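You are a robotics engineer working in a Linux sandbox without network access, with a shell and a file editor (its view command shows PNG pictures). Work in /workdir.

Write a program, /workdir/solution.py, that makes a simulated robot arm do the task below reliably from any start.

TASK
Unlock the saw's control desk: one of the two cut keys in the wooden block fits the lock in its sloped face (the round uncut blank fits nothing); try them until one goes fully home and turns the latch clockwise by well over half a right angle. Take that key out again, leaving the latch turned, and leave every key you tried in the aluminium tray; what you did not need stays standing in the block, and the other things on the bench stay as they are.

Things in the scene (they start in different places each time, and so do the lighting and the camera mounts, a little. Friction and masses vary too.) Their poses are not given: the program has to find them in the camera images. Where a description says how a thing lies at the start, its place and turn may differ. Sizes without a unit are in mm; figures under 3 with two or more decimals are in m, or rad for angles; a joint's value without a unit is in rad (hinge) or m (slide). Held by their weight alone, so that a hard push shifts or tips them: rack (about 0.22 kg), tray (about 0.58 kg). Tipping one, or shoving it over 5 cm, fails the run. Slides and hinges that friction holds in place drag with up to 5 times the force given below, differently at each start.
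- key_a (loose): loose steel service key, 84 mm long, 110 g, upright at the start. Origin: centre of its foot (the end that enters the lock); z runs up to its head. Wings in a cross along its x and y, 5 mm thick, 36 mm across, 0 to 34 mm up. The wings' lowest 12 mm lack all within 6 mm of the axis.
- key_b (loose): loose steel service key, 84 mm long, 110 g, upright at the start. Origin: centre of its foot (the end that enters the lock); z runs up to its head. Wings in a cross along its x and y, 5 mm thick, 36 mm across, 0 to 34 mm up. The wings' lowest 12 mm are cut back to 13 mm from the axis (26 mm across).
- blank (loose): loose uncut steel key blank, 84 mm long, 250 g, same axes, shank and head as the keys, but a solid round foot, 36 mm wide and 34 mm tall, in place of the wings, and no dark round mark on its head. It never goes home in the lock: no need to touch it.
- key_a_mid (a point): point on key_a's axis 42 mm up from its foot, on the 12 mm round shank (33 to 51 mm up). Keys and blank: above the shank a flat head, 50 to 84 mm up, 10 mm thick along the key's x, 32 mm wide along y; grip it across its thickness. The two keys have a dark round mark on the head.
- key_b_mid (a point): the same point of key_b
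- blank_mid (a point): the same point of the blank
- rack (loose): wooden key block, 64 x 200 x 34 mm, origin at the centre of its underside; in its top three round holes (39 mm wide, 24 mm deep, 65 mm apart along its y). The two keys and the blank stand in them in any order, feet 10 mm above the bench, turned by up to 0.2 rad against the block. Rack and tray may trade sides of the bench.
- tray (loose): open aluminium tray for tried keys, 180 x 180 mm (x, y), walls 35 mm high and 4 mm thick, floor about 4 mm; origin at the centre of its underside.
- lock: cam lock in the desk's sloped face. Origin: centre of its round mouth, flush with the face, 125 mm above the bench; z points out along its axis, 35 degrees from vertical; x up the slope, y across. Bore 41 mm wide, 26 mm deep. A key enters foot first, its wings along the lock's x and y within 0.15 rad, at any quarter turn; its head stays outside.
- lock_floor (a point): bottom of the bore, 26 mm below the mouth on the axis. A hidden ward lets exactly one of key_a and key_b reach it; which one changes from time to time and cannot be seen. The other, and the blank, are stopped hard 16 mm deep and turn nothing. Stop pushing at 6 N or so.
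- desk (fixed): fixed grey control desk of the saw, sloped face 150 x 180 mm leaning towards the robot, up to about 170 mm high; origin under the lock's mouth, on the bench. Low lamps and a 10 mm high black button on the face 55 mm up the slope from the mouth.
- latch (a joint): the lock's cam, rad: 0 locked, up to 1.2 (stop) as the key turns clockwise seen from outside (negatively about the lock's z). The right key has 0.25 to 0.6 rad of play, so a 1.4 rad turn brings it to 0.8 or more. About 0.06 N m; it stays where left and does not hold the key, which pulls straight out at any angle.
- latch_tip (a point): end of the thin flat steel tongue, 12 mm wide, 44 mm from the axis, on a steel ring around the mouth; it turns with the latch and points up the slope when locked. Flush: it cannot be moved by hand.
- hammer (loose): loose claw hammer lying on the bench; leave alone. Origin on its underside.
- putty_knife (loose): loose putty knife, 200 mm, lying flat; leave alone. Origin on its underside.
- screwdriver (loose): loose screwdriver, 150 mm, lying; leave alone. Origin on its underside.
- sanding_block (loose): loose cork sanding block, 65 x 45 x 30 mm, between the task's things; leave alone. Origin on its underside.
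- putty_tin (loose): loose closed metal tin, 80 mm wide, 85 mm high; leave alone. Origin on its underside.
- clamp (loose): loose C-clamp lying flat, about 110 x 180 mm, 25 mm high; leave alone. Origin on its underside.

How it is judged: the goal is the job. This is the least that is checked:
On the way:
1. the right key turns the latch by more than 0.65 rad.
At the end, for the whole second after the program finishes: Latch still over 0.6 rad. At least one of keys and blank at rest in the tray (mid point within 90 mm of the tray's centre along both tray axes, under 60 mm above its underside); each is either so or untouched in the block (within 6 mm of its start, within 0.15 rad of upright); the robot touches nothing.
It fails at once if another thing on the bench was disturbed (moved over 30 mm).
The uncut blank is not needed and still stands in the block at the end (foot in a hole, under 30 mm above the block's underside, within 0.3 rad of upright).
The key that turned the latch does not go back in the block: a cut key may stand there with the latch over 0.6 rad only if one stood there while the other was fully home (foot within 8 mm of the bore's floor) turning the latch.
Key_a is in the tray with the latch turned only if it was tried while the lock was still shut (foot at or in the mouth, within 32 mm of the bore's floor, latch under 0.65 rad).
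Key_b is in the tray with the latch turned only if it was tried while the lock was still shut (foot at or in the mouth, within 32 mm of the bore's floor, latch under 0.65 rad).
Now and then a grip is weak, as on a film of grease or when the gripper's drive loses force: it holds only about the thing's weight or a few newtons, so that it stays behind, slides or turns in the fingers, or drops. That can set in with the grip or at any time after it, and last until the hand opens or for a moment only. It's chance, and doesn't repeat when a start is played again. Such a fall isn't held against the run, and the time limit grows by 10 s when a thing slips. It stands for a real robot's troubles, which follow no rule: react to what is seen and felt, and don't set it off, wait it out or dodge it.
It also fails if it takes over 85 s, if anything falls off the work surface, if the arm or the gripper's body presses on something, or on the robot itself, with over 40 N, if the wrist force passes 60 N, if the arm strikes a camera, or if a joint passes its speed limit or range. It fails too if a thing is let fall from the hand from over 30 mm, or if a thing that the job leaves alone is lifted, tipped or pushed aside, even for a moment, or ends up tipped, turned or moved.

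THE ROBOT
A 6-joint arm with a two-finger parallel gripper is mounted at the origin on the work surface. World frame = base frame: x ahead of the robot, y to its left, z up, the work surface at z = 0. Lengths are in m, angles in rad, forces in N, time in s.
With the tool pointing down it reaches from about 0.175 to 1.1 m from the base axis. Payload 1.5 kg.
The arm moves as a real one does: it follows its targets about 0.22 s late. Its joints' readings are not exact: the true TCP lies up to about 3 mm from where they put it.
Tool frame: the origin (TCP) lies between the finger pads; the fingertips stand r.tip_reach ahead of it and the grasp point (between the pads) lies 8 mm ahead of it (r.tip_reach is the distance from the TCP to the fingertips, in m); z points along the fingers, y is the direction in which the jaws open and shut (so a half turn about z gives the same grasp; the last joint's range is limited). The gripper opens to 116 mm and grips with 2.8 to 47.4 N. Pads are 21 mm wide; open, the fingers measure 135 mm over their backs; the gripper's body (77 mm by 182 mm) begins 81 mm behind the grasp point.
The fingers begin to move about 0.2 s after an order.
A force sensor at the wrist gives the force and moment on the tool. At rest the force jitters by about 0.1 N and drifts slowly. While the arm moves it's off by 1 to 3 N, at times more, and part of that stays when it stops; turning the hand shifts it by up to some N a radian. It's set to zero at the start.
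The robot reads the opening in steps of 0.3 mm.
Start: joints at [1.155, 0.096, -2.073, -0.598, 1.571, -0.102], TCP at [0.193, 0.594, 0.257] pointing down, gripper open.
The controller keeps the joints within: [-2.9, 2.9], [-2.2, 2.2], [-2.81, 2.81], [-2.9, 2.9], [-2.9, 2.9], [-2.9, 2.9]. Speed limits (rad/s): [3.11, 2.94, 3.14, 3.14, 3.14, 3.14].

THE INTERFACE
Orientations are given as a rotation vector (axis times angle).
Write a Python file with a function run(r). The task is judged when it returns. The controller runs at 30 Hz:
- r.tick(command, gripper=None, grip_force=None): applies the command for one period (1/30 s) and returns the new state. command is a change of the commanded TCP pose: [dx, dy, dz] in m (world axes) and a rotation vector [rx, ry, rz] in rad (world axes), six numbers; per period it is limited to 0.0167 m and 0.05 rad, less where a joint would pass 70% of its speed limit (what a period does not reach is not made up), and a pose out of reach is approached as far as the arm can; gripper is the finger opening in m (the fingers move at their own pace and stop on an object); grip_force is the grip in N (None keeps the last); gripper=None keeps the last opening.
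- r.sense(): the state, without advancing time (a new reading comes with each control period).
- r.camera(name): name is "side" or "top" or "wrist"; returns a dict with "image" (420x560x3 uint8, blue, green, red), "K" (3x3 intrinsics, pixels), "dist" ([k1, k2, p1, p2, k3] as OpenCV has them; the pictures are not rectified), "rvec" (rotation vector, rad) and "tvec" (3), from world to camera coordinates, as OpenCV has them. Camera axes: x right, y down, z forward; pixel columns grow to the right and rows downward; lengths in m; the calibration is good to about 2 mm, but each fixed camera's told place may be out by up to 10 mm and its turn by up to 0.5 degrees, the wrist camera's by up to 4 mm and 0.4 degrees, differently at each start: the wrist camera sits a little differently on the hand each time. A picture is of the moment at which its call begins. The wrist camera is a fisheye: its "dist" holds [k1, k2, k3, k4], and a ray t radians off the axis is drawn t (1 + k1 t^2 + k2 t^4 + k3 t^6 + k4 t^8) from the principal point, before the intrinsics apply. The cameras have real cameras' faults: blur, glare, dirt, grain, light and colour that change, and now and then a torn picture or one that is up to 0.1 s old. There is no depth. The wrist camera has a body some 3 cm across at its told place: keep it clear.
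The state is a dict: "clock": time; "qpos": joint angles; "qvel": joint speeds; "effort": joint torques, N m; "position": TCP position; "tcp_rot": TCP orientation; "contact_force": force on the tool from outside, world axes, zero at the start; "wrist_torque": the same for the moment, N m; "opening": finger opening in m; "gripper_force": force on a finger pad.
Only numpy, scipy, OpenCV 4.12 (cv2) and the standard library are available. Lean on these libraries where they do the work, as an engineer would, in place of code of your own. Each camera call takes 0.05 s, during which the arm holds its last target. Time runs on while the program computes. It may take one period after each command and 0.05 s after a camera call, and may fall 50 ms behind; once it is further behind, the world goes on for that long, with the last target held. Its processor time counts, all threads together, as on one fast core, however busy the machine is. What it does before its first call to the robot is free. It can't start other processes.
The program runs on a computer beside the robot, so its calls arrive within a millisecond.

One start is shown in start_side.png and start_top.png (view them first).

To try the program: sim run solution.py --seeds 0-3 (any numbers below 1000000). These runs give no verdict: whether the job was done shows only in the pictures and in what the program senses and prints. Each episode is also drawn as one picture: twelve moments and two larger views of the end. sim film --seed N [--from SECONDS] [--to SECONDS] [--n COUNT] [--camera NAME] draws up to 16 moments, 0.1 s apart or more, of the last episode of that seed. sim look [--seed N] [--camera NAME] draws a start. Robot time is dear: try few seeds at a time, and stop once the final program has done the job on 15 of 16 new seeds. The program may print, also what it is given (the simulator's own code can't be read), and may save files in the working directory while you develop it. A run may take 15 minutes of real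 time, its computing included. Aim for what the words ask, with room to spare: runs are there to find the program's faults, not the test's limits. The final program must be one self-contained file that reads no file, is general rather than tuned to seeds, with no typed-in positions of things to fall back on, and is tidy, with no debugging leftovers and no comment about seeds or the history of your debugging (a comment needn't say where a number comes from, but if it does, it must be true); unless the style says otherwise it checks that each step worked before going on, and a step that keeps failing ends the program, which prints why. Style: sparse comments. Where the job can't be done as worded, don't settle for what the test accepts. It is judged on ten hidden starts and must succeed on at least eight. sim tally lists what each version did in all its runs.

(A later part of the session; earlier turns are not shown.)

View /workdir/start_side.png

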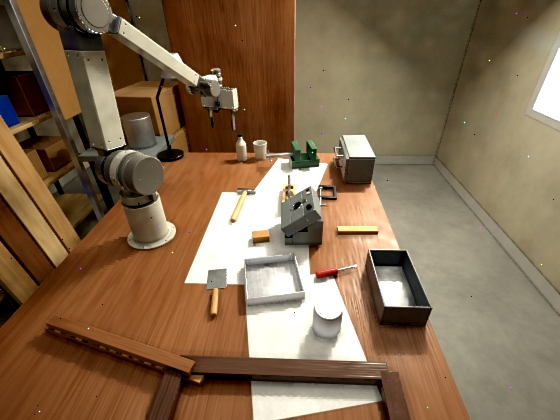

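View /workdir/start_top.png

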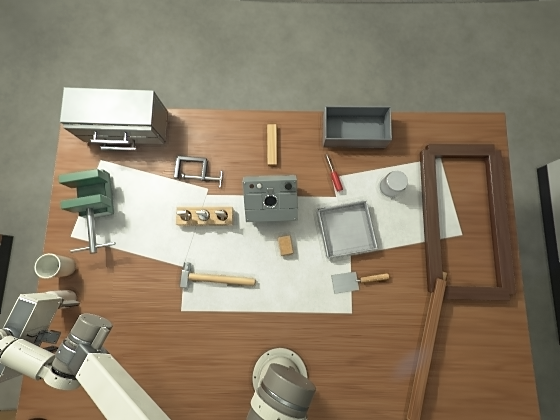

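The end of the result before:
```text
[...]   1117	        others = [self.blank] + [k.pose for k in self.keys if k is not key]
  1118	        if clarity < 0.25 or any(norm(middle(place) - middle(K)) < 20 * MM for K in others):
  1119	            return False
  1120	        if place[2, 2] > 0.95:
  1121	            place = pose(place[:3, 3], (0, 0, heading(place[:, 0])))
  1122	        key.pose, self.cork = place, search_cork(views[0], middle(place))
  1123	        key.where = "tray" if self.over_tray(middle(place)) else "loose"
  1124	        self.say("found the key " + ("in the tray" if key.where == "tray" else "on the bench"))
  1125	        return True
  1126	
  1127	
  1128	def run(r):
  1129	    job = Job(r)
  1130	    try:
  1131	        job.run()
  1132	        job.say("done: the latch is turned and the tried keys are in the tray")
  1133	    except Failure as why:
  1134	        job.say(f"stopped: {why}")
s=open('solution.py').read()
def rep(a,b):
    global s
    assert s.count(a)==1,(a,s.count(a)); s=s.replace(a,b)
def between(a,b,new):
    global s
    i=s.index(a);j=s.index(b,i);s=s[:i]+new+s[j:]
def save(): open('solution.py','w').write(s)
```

```bash
cd /workdir && python3 tr.py 23 | head -30; cat tr.py; cat t17.py; sim tally | tail -8
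```

```text
23 [(17.6, 8), (19.4, 9), (21.1, 10), (22.7, 30), (28.4, 9), (45.7, 8), (50.8, 8), (65.8, 15), (68.0, 8), (71.3, 20), (77.2, 8)]
import pickle,sys,numpy as np
from scipy.spatial.transform import Rotation as R
np.set_printoptions(precision=2,suppress=True,linewidth=200)
log,shots,notes=pickle.load(open(f'd/seed{sys.argv[1]}.pk','rb'))
if len(sys.argv)==2:
    F=np.array([np.linalg.norm(s['contact_force']) for s,c,g in log]);t=np.array([s['clock'] for s,c,g in log])
    print(sys.argv[1],[(round(float(t[i]),1),round(float(F[i]))) for i in range(len(F)) if F[i]>7 and F[i]==F[max(0,i-20):i+20].max()]);sys.exit()
a,b,k=float(sys.argv[2]),float(sys.argv[3]),int(sys.argv[4]);L=[x for x in log if a<=x[0]['clock']<=b];s0=L[0][0];R0=R.from_rotvec(s0['tcp_rot']);M=R0.as_matrix()
C=np.cumsum([c for s,c,g in L],0)
for (s,c,g),cc in list(zip(L,C))[::k]:
    print('%.2f'%s['clock'],'p',(s['position']-s0['position'])@M*1e3,'cmd',cc[:3]@M*1e3,'%.3f'%(R0.inv()*R.from_rotvec(s['tcp_rot'])).as_rotvec()[2],'F',(s['contact_force']-s0['contact_force'])@M,'T',(s['wrist_torque']-s0['wrist_torque'])@M,'%.1f %.1f'%(s['opening']*1e3,s['gripper_force']))
from solution import *
import pickle
A=np.arange(-.04,1.3,.02)
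for seed,V,L in pickle.load(open('latch.pk','rb')):
    c=np.array([[np.mean([v.strength(apply(L@spin(z=-a),e)) for v in V]) for e in TONGUE] for a in A]);o=''
    for s in (c.mean(1),c[:,:2].mean(1),np.sqrt(c[:,0]*c[:,1])):
        o+=' | %.2f zero %.2f open %.2f'%(A[s.argmax()],s[A<.1].max(),s[A>.8].max())
    print(seed,o)
version 9, dev.py: 4 runs, on seeds 2-5; peak wrist force 76 N, highest fall 90 mm, largest shift of a thing to be left alone 14 mm
version 10, dev.py: 7 runs, on seeds 2-5,9,16,18; peak wrist force 31 N, highest fall 40 mm, largest shift of a thing to be left alone 2 mm
version 11, dev.py: 5 runs, on seeds 2-3,9,16,18; peak wrist force 61 N, highest fall 67 mm, largest shift of a thing to be left alone 3 mm
version 12, dev.py: 6 runs, on seeds 2-3,5,11-12,16; peak wrist force 50 N, highest fall 64 mm, largest shift of a thing to be left alone 33 mm
version 13, dev.py: 3 runs, on seeds 4,11,13; peak wrist force 30 N, highest fall 89 mm, largest shift of a thing to be left alone 52 mm
version 14, dev.py: 5 runs, on seeds 4,22-25; peak wrist force 15 N, highest fall 68 mm, largest shift of a thing to be left alone 1 mm
version 15, dev.py: 2 runs, on seeds 23,25; peak wrist force 28 N, highest fall 4 mm, largest shift of a thing to be left alone 2 mm
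The program as it stands hasn't run.
```

```bash
cd /workdir && python3 tr.py 23 20.6 25 3; sim tally | head -9
```

```text
20.60 p [0. 0. 0.] cmd [-0.  0. -0.] 0.000 F [0. 0. 0.] T [0. 0. 0.] 9.7 45.1
20.70 p [0.07 0.13 0.01] cmd [-0.    0.01 -0.  ] 0.042 F [ 0.02  0.91 -0.13] T [-0.09  0.07  0.02] 9.7 45.1
20.80 p [0.15 0.25 0.01] cmd [-0.    0.02 -0.  ] 0.084 F [ 1.04 -0.01  0.3 ] T [-0.15  0.15  0.03] 9.7 45.0
20.90 p [0.16 0.32 0.03] cmd [-0.    0.01 -0.  ] 0.117 F [ 0.65  0.37 -0.6 ] T [-0.1   0.01 -0.12] 9.7 45.1
21.00 p [0.18 0.41 0.11] cmd [-0.  0. -0.] 0.127 F [-0.88  0.36 -5.7 ] T [ 0.08 -0.33 -0.13] 9.7 45.2
21.10 p [0.14 0.48 0.27] cmd [-0.  0. -0.] 0.120 F [ 0.91 -0.25 -6.41] T [0.2  0.05 0.03] 9.7 45.1
21.20 p [0.09 0.48 0.35] cmd [-0.  0. -0.] 0.106 F [ 1.72 -0.71 -2.45] T [0.37 0.4  0.08] 9.7 45.1
21.30 p [-0.02  0.51  0.49] cmd [-0.  0. -0.] 0.095 F [ 3.18 -1.95 -4.3 ] T [0.61 0.73 0.06] 9.7 45.1
21.40 p [-0.07  0.52  0.58] cmd [-0.  0. -0.] 0.090 F [ 4.31 -2.44 -2.87] T [0.71 0.98 0.09] 9.7 45.1
21.50 p [-0.08  0.53  0.6 ] cmd [-0.  0. -0.] 0.088 F [ 4.56 -2.93 -2.42] T [0.71 0.99 0.11] 9.7 45.1
21.70 p [-0.09  0.53  0.6 ] cmd [-0. -0.  0.] 0.085 F [ 4.55 -2.76 -1.6 ] T [0.73 1.04 0.12] 9.7 45.1
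21.80 p [-0.1   0.56  0.62] cmd [-0.02 -0.01  0.  ] 0.069 F [ 4.69 -3.66  0.55] T [0.87 1.03 0.15] 9.7 45.1
21.90 p [-0.23  0.69  0.81] cmd [-0.03 -0.03  0.  ] 0.024 F [ 7.17 -2.33  0.94] T [0.78 1.49 0.22] 9.7 45.1
22.00 p [-0.2   1.04  0.84] cmd [-0.05 -0.04  0.  ] -0.060 F [ 5.31 -0.24  0.6 ] T [0.1  1.19 0.19] 9.7 45.0
22.10 p [-0.27  1.34  0.92] cmd [-0.07 -0.06  0.  ] -0.171 F [5.55 2.33 1.8 ] T [-0.51  0.81  0.2 ] 9.7 45.0
22.20 p [-0.74  1.58  1.25] cmd [-0.09 -0.07  0.  ] -0.297 F [ -1.39   0.1  -10.39] T [-0.4  -0.3   0.22] 9.7 45.0
22.30 p [-0.77  1.61  1.28] cmd [-0.1  -0.09  0.  ] -0.431 F [  0.35  -0.1  -13.79] T [-0.42 -0.29  0.22] 9.7 45.0
22.40 p [-0.81  1.61  1.31] cmd [-0.12 -0.11  0.  ] -0.569 F [  1.07  -1.28 -19.14] T [-0.46 -0.24  0.23] 9.7 45.0
22.50 p [-0.84  1.62  1.32] cmd [-0.14 -0.12  0.  ] -0.707 F [  0.25   0.55 -22.91] T [-0.45 -0.17  0.24] 9.7 45.0
22.60 p [-0.95  1.64  1.32] cmd [-0.16 -0.14  0.  ] -0.847 F [  0.1   -0.81 -21.83] T [-0.44 -0.14  0.23] 9.7 45.0
22.70 p [-1.03  2.11  1.33] cmd [-0.17 -0.15  0.  ] -0.986 F [ -2.47   0.95 -28.09] T [-1.17 -0.85  0.36] 9.7 45.0
22.80 p [-1.05  2.12  1.31] cmd [-0.19 -1.19 -0.48] -1.110 F [ -0.15   0.57 -25.18] T [-0.75 -0.41  0.32] 9.7 45.0
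22.90 p [-1.06  2.13  1.31] cmd [-0.21 -2.22 -0.96] -1.143 F [  1.11  -0.17 -20.71] T [-0.64 -0.25  0.32] 9.7 45.0
23.00 p [-1.07  2.08  1.31] cmd [-0.22 -2.91 -1.29] -1.093 F [  1.28   0.77 -21.07] T [-0.69 -0.14  0.17] 9.7 45.0
23.10 p [-1.16  1.74  1.31] cmd [-0.22 -2.91 -1.29] -1.012 F [  2.69   2.16 -19.77] T [-0.82 -0.05  0.18] 9.7 45.0
23.20 p [-1.23  1.46  1.3 ] cmd [-0.22 -2.91 -1.29] -0.957 F [  2.78   1.84 -18.87] T [-0.85 -0.03  0.18] 9.7 45.0
23.30 p [-1.28  1.32  1.31] cmd [-0.22 -2.91 -1.29] -0.929 F [  2.35   1.5  -19.06] T [-0.86 -0.02  0.17] 9.7 45.0
23.40 p [-1.3   1.25  1.31] cmd [-0.22 -2.91 -1.29] -0.915 F [  1.72   1.12 -19.48] T [-0.86 -0.03  0.17] 9.7 45.0
23.50 p [-1.31  1.21  1.31] cmd [-0.22 -2.91 -1.29] -0.908 F [  1.71   1.11 -19.2 ] T [-0.86 -0.01  0.18] 9.7 45.0
23.60 p [-1.32  1.2   1.31] cmd [-0.22 -2.91 -1.29] -0.905 F [  1.65   0.98 -19.42] T [-0.87 -0.01  0.17] 9.7 45.0
23.70 p [-1.33  1.2   1.32] cmd [-0.21 -2.93 -2.19] -0.904 F [  1.54   1.04 -19.26] T [-0.86 -0.01  0.18] 9.7 45.0
23.80 p [-1.31  1.2   1.29] cmd [-0.2  -2.99 -5.79] -0.903 F [  1.46   1.11 -14.71] T [-0.87 -0.06  0.18] 9.7 45.0
23.90 p [-1.39  0.87  1.07] cmd [ -0.18  -3.06 -10.58] -0.903 F [ 0.88 -0.06  2.62] T [-0.48 -0.14  0.2 ] 9.7 45.0
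24.00 p [-1.14  0.64 -1.8 ] cmd [ -0.17  -3.14 -15.38] -0.902 F [0.84 0.24 2.86] T [-0.48 -0.14  0.21] 9.7 45.0
24.10 p [-0.99  0.65 -6.96] cmd [ -0.15  -3.21 -20.18] -0.901 F [1.04 1.06 2.01] T [-0.49 -0.14  0.2 ] 9.7 45.0
24.20 p [ -0.79   0.73 -12.36] cmd [ -0.13  -3.29 -24.98] -0.900 F [ 1.83 -0.36  2.66] T [-0.5  -0.14  0.2 ] 9.7 45.0
24.30 p [ -0.81   0.13 -17.48] cmd [ -0.11  -3.36 -29.78] -0.901 F [0.87 0.49 1.81] T [-0.5  -0.13  0.2 ] 9.7 45.0
24.40 p [ -1.06  -0.7  -22.39] cmd [ -0.1   -3.44 -34.58] -0.902 F [1.74 0.08 2.66] T [-0.5  -0.13  0.2 ] 9.7 45.0
24.50 p [ -1.35  -1.34 -27.2 ] cmd [ -0.08  -3.52 -39.93] -0.903 F [1.63 0.16 2.38] T [-0.49 -0.14  0.19] 9.7 45.0
24.60 p [ -1.62  -1.73 -32.11] cmd [ -0.04  -3.7  -51.18] -0.903 F [1.09 0.52 2.56] T [-0.5  -0.12  0.2 ] 9.7 45.0
24.70 p [ -1.98  -1.99 -38.95] cmd [  0.    -3.88 -62.43] -0.903 F [1.08 0.35 2.57] T [-0.49 -0.14  0.19] 9.7 45.0
24.80 p [ -1.87  -2.37 -48.4 ] cmd [  0.02  -3.94 -66.18] -0.903 F [1.18 0.39 1.97] T [-0.5  -0.14  0.19] 9.7 45.0
24.90 p [ -1.23  -2.85 -57.34] cmd [  1.28  -0.11 -67.84] -0.903 F [0.78 1.08 2.54] T [-0.49 -0.13  0.2 ] 9.7 45.0
25.00 p [ -1.48  -2.44 -62.08] cmd [  3.71  15.83 -70.7 ] -0.899 F [ 1.63 -0.37  1.54] T [-0.45 -0.14  0.2 ] 9.7 45.0
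versions 1-3: 13 runs
version 4, dev.py: 3 runs, on seeds 0-2; peak wrist force 46 N, highest fall 0 mm, largest shift of a thing to be left alone 5 mm
version 5, dev.py: 4 runs, on seeds 2-5; peak wrist force 33 N, highest fall 0 mm, largest shift of a thing to be left alone 2 mm
version 6, dev.py: 8 runs, on seeds 6-13; peak wrist force 16 N, highest fall 0 mm, largest shift of a thing to be left alone 4 mm
version 7, dev.py: 8 runs, on seeds 14-21; peak wrist force 16 N, highest fall 24 mm, largest shift of a thing to be left alone 3 mm
version 8, dev.py: 4 runs, on seeds 2-5; peak wrist force 22 N, highest fall 115 mm, largest shift of a thing to be left alone 2 mm
version 9, dev.py: 4 runs, on seeds 2-5; peak wrist force 76 N, highest fall 90 mm, largest shift of a thing to be left alone 14 mm
version 10, dev.py: 7 runs, on seeds 2-5,9,16,18; peak wrist force 31 N, highest fall 40 mm, largest shift of a thing to be left alone 2 mm
version 11, dev.py: 5 runs, on seeds 2-3,9,16,18; peak wrist force 61 N, highest fall 67 mm, largest shift of a thing to be left alone 3 mm
```

```bash
cd /workdir && python3 tr.py 23 17.2 21.2 2
```

```text
17.20 p [0. 0. 0.] cmd [-0.    0.    0.17] 0.000 F [0. 0. 0.] T [0. 0. 0.] 9.7 45.0
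17.27 p [0.01 0.04 0.37] cmd [-0.    0.01  0.5 ] -0.000 F [ 0.12 -0.16  0.26] T [ 0.01 -0.01 -0.  ] 9.7 45.0
17.33 p [0.01 0.08 0.71] cmd [-0.    0.01  0.83] -0.000 F [0.16 0.05 0.08] T [ 0.01 -0.01 -0.01] 9.7 45.0
17.40 p [0.01 0.11 1.05] cmd [-0.    0.01  1.17] -0.000 F [0.03 0.3  0.22] T [-0.   -0.   -0.01] 9.7 45.0
17.47 p [0.02 0.11 1.39] cmd [-0.    0.02  1.5 ] -0.000 F [-0.27  0.06  0.14] T [-0.  0.  0.] 9.7 45.0
17.53 p [0.01 0.12 1.72] cmd [-0.    0.02  1.83] -0.000 F [-0.11 -0.75 -3.19] T [ 0.16 -0.04 -0.  ] 9.7 45.0
17.60 p [0.03 0.38 1.74] cmd [ 0.   -0.01 -0.95] 0.000 F [-0.16 -0.91 -6.65] T [ 0.32 -0.04 -0.01] 9.7 45.0
17.67 p [0.04 0.44 1.74] cmd [ 0.   -0.01 -0.95] 0.000 F [ 0.02 -1.22 -6.75] T [ 0.32 -0.03 -0.  ] 9.7 45.0
17.73 p [0.05 0.44 1.74] cmd [ 0.   -0.01 -0.95] 0.000 F [ 0.06 -1.25 -7.05] T [ 0.3  -0.03 -0.01] 9.7 45.0
17.80 p [0.04 0.44 1.74] cmd [ 0.   -0.02 -1.35] 0.000 F [-0.01 -1.28 -7.07] T [ 0.31 -0.03 -0.01] 9.7 45.0
17.87 p [0.04 0.43 1.74] cmd [ 0.   -0.02 -1.75] 0.000 F [ 0.03 -1.38 -7.15] T [ 0.31 -0.04 -0.01] 9.7 45.0
17.93 p [0.04 0.43 1.74] cmd [ 0.01 -0.02 -2.15] 0.000 F [-0.04 -1.38 -6.79] T [ 0.31 -0.02 -0.02] 9.7 45.0
18.00 p [0.05 0.69 1.52] cmd [ 0.01 -0.03 -2.55] 0.000 F [0.41 0.04 0.49] T [ 0.03  0.   -0.01] 9.7 45.0
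18.07 p [0.05 1.2  0.98] cmd [ 0.01 -0.03 -2.55] 0.000 F [ 0.09 -0.05  0.18] T [ 0.01 -0.02 -0.02] 9.7 45.0
18.13 p [0.06 1.78 0.33] cmd [ 0.01 -0.02 -2.55] 0.000 F [0.53 0.09 0.51] T [ 0.   -0.01 -0.01] 9.7 45.0
18.20 p [ 0.08  2.42 -0.4 ] cmd [ 0.01 -0.01 -2.39] 0.009 F [ 0.47 -1.6   0.61] T [ 0.42  0.02 -0.01] 9.7 45.0
18.27 p [ 0.14  2.46 -0.63] cmd [ 0.    0.   -2.23] 0.028 F [-0.13 -2.03  1.09] T [ 0.45  0.05 -0.01] 9.7 45.0
18.33 p [ 0.2   2.36 -0.88] cmd [ 0.    0.02 -2.07] 0.057 F [-0.06 -1.9   0.16] T [ 0.23  0.04 -0.01] 9.7 45.0
18.40 p [ 0.31  2.34 -0.9 ] cmd [-0.    0.03 -1.91] 0.099 F [ 0.73 -0.79 -0.04] T [ 0.18  0.03 -0.02] 9.7 45.0
18.47 p [ 0.45  2.34 -0.9 ] cmd [-0.01  0.05 -1.75] 0.151 F [ 0.35 -1.04 -0.66] T [ 0.13  0.03 -0.03] 9.7 45.0
18.53 p [ 0.61  2.28 -0.89] cmd [-0.01  0.06 -1.59] 0.209 F [ 0.05 -0.66  0.79] T [ 0.39  0.02 -0.03] 9.7 45.0
18.60 p [ 0.81  2.18 -0.85] cmd [-0.02  0.08 -1.43] 0.272 F [-0.3  -2.7   0.69] T [ 0.96  0.14 -0.06] 9.7 45.0
18.67 p [ 0.91  1.95 -0.81] cmd [-0.03  0.09 -1.27] 0.338 F [ 0.97 -5.11 -0.38] T [ 1.32  0.39 -0.08] 9.7 45.1
18.73 p [ 1.08  1.54 -0.79] cmd [-0.03  0.08 -1.11] 0.405 F [ 2.16 -4.7  -1.56] T [ 1.4   0.62 -0.08] 9.7 45.1
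18.80 p [ 1.15  1.38 -0.78] cmd [-0.01  0.03 -0.95] 0.474 F [ 0.82 -4.58 -0.52] T [ 1.27  0.61 -0.13] 9.7 45.1
18.87 p [ 1.1   1.43 -0.78] cmd [-0.01 -0.01 -0.79] 0.543 F [ 0.38 -3.57 -0.78] T [ 1.1   0.55 -0.14] 9.7 45.1
18.93 p [ 1.03  1.46 -0.77] cmd [-0.02 -0.01 -0.63] 0.612 F [ 1.14 -3.28 -0.95] T [ 0.94  0.49 -0.14] 9.7 45.0
19.00 p [ 0.98  1.59 -0.82] cmd [-0.03 -0.   -0.47] 0.682 F [ 0.17 -3.98 -0.22] T [ 1.1   0.44 -0.14] 9.7 45.1
19.07 p [ 0.93  1.65 -0.77] cmd [-0.04  0.   -0.31] 0.752 F [ 0.33 -4.06 -0.42] T [ 1.02  0.42 -0.14] 9.7 45.0
19.13 p [ 0.91  1.71 -0.69] cmd [-0.05 -0.   -0.15] 0.822 F [-0.86 -1.83 -0.09] T [ 0.9   0.42 -0.14] 9.7 45.0
19.20 p [ 1.22  1.73 -0.6 ] cmd [-0.07  0.01  0.01] 0.892 F [ 2.68 -1.49 -0.15] T [ 0.49  0.97 -0.1 ] 9.7 45.0
19.27 p [ 1.58  1.64 -0.5 ] cmd [-0.08  0.01  0.17] 0.962 F [ 3.27 -3.24 -0.92] T [ 0.88  1.3  -0.13] 9.7 45.1
19.33 p [ 1.89  1.45 -0.29] cmd [-0.08  0.01  0.33] 1.032 F [ 4.86 -5.07 -1.3 ] T [ 1.06  1.61 -0.14] 9.7 45.1
19.40 p [ 2.2   1.2  -0.04] cmd [-0.02 -0.04  0.49] 1.101 F [ 6.64 -5.13  0.1 ] T [ 1.22  1.94 -0.18] 9.7 45.2
19.47 p [2.24 1.14 0.1 ] cmd [ 0.1  -0.13  0.65] 1.171 F [ 4.91 -4.51 -2.06] T [ 1.12  1.79 -0.21] 9.7 45.2
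19.53 p [2.16 1.21 0.15] cmd [ 0.21 -0.21  0.81] 1.240 F [ 3.09 -3.85 -2.49] T [ 0.99  1.31 -0.24] 9.7 45.1
19.60 p [2.08 1.29 0.19] cmd [ 0.25 -0.26  0.97] 1.302 F [ 0.54 -2.49 -3.38] T [ 0.75  0.87 -0.22] 9.7 45.1
19.67 p [1.99 1.39 0.21] cmd [ 0.25 -0.26  1.13] 1.354 F [ 0.46 -2.08 -2.72] T [ 0.51  0.73 -0.19] 9.7 45.1
19.73 p [1.93 1.47 0.24] cmd [ 0.24 -0.26  1.29] 1.398 F [ 0.38 -2.05 -2.92] T [ 0.28  0.69 -0.17] 9.7 45.1
19.80 p [1.89 1.54 0.27] cmd [ 0.23 -0.25  1.37] 1.435 F [ 0.26 -0.81 -1.79] T [ 0.05  0.66 -0.17] 9.7 45.0
19.87 p [1.86 1.58 0.31] cmd [ 0.23 -0.25  1.37] 1.469 F [ 0.42 -0.59 -2.06] T [-0.11  0.66 -0.14] 9.7 45.0
19.93 p [1.84 1.6  0.34] cmd [ 0.22 -0.25  1.37] 1.501 F [ 0.59  0.06 -2.21] T [-0.23  0.67 -0.15] 9.7 45.0
20.00 p [1.83 1.63 0.36] cmd [ 0.22 -0.25  1.37] 1.531 F [ 0.73  1.11 -0.86] T [-0.31  0.68 -0.14] 9.7 45.0
20.07 p [1.83 1.65 0.38] cmd [ 0.21 -0.26  1.37] 1.560 F [ 0.71 -0.3  -0.95] T [-0.41  0.71 -0.15] 9.7 45.0
20.13 p [1.81 1.69 0.38] cmd [ 0.21 -0.26  1.37] 1.589 F [ 1.66  0.24 -1.61] T [-0.44  0.71 -0.16] 9.7 45.0
20.20 p [1.79 1.73 0.38] cmd [ 0.2  -0.26  1.37] 1.617 F [ 0.61  1.02 -2.75] T [-0.46  0.73 -0.17] 9.7 45.0
20.27 p [1.75 1.72 0.39] cmd [ 0.2  -0.26  1.37] 1.645 F [ 0.81 -0.16 -1.05] T [-0.42  0.73 -0.18] 9.7 45.0
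20.33 p [1.71 1.73 0.41] cmd [ 0.19 -0.26  1.37] 1.674 F [-0.27  0.41 -1.01] T [-0.38  0.68 -0.19] 9.7 45.0
20.40 p [1.63 1.73 0.42] cmd [ 0.19 -0.26  1.37] 1.702 F [-0.39  0.69 -2.49] T [-0.33  0.64 -0.21] 9.7 45.0
20.47 p [1.55 1.73 0.44] cmd [ 0.18 -0.26  1.37] 1.730 F [ 0.27  0.73 -1.87] T [-0.27  0.59 -0.22] 9.7 45.0
20.53 p [1.46 1.74 0.45] cmd [ 0.17 -0.26  1.37] 1.758 F [-0.66  0.22 -3.22] T [-0.25  0.52 -0.23] 9.7 45.0
20.60 p [1.37 1.74 0.46] cmd [ 0.17 -0.26  1.37] 1.786 F [-0.53 -0.91 -1.98] T [-0.25  0.45 -0.24] 9.7 45.1
20.67 p [1.28 1.76 0.47] cmd [ 0.16 -0.27  1.37] 1.814 F [-1.07 -0.37 -2.32] T [-0.28  0.37 -0.22] 9.7 45.1
20.73 p [1.18 1.8  0.47] cmd [ 0.16 -0.27  1.37] 1.842 F [-0.52 -1.13 -1.66] T [-0.32  0.32 -0.22] 9.7 45.0
20.80 p [1.1  1.83 0.47] cmd [ 0.16 -0.27  1.37] 1.870 F [-0.73  0.11 -1.7 ] T [-0.36  0.27 -0.21] 9.7 45.0
20.87 p [1.04 1.84 0.48] cmd [ 0.16 -0.27  1.37] 1.894 F [-1.38 -0.39 -2.93] T [-0.3   0.25 -0.33] 9.7 45.1
20.93 p [1.   1.82 0.51] cmd [ 0.16 -0.27  1.37] 1.909 F [-0.78 -1.24 -3.77] T [-0.14  0.45 -0.4 ] 9.7 45.1
21.00 p [0.93 1.82 0.57] cmd [ 0.17 -0.26  1.37] 1.912 F [-0.76 -1.96 -7.66] T [ 0.05  0.59 -0.37] 9.7 45.2
21.07 p [0.88 1.8  0.68] cmd [ 0.17 -0.26  1.37] 1.910 F [-0.81 -1.65 -9.87] T [-0.06  0.61 -0.27] 9.7 45.1
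21.13 p [0.89 1.74 0.79] cmd [ 0.17 -0.26  1.37] 1.901 F [-0.25  0.14 -7.2 ] T [-0.54  0.68 -0.2 ] 9.7 45.1
21.20 p [0.89 1.73 0.82] cmd [ 0.17 -0.26  1.37] 1.891 F [-0.23  0.88 -4.47] T [-0.72  0.73 -0.16] 9.7 45.1
```

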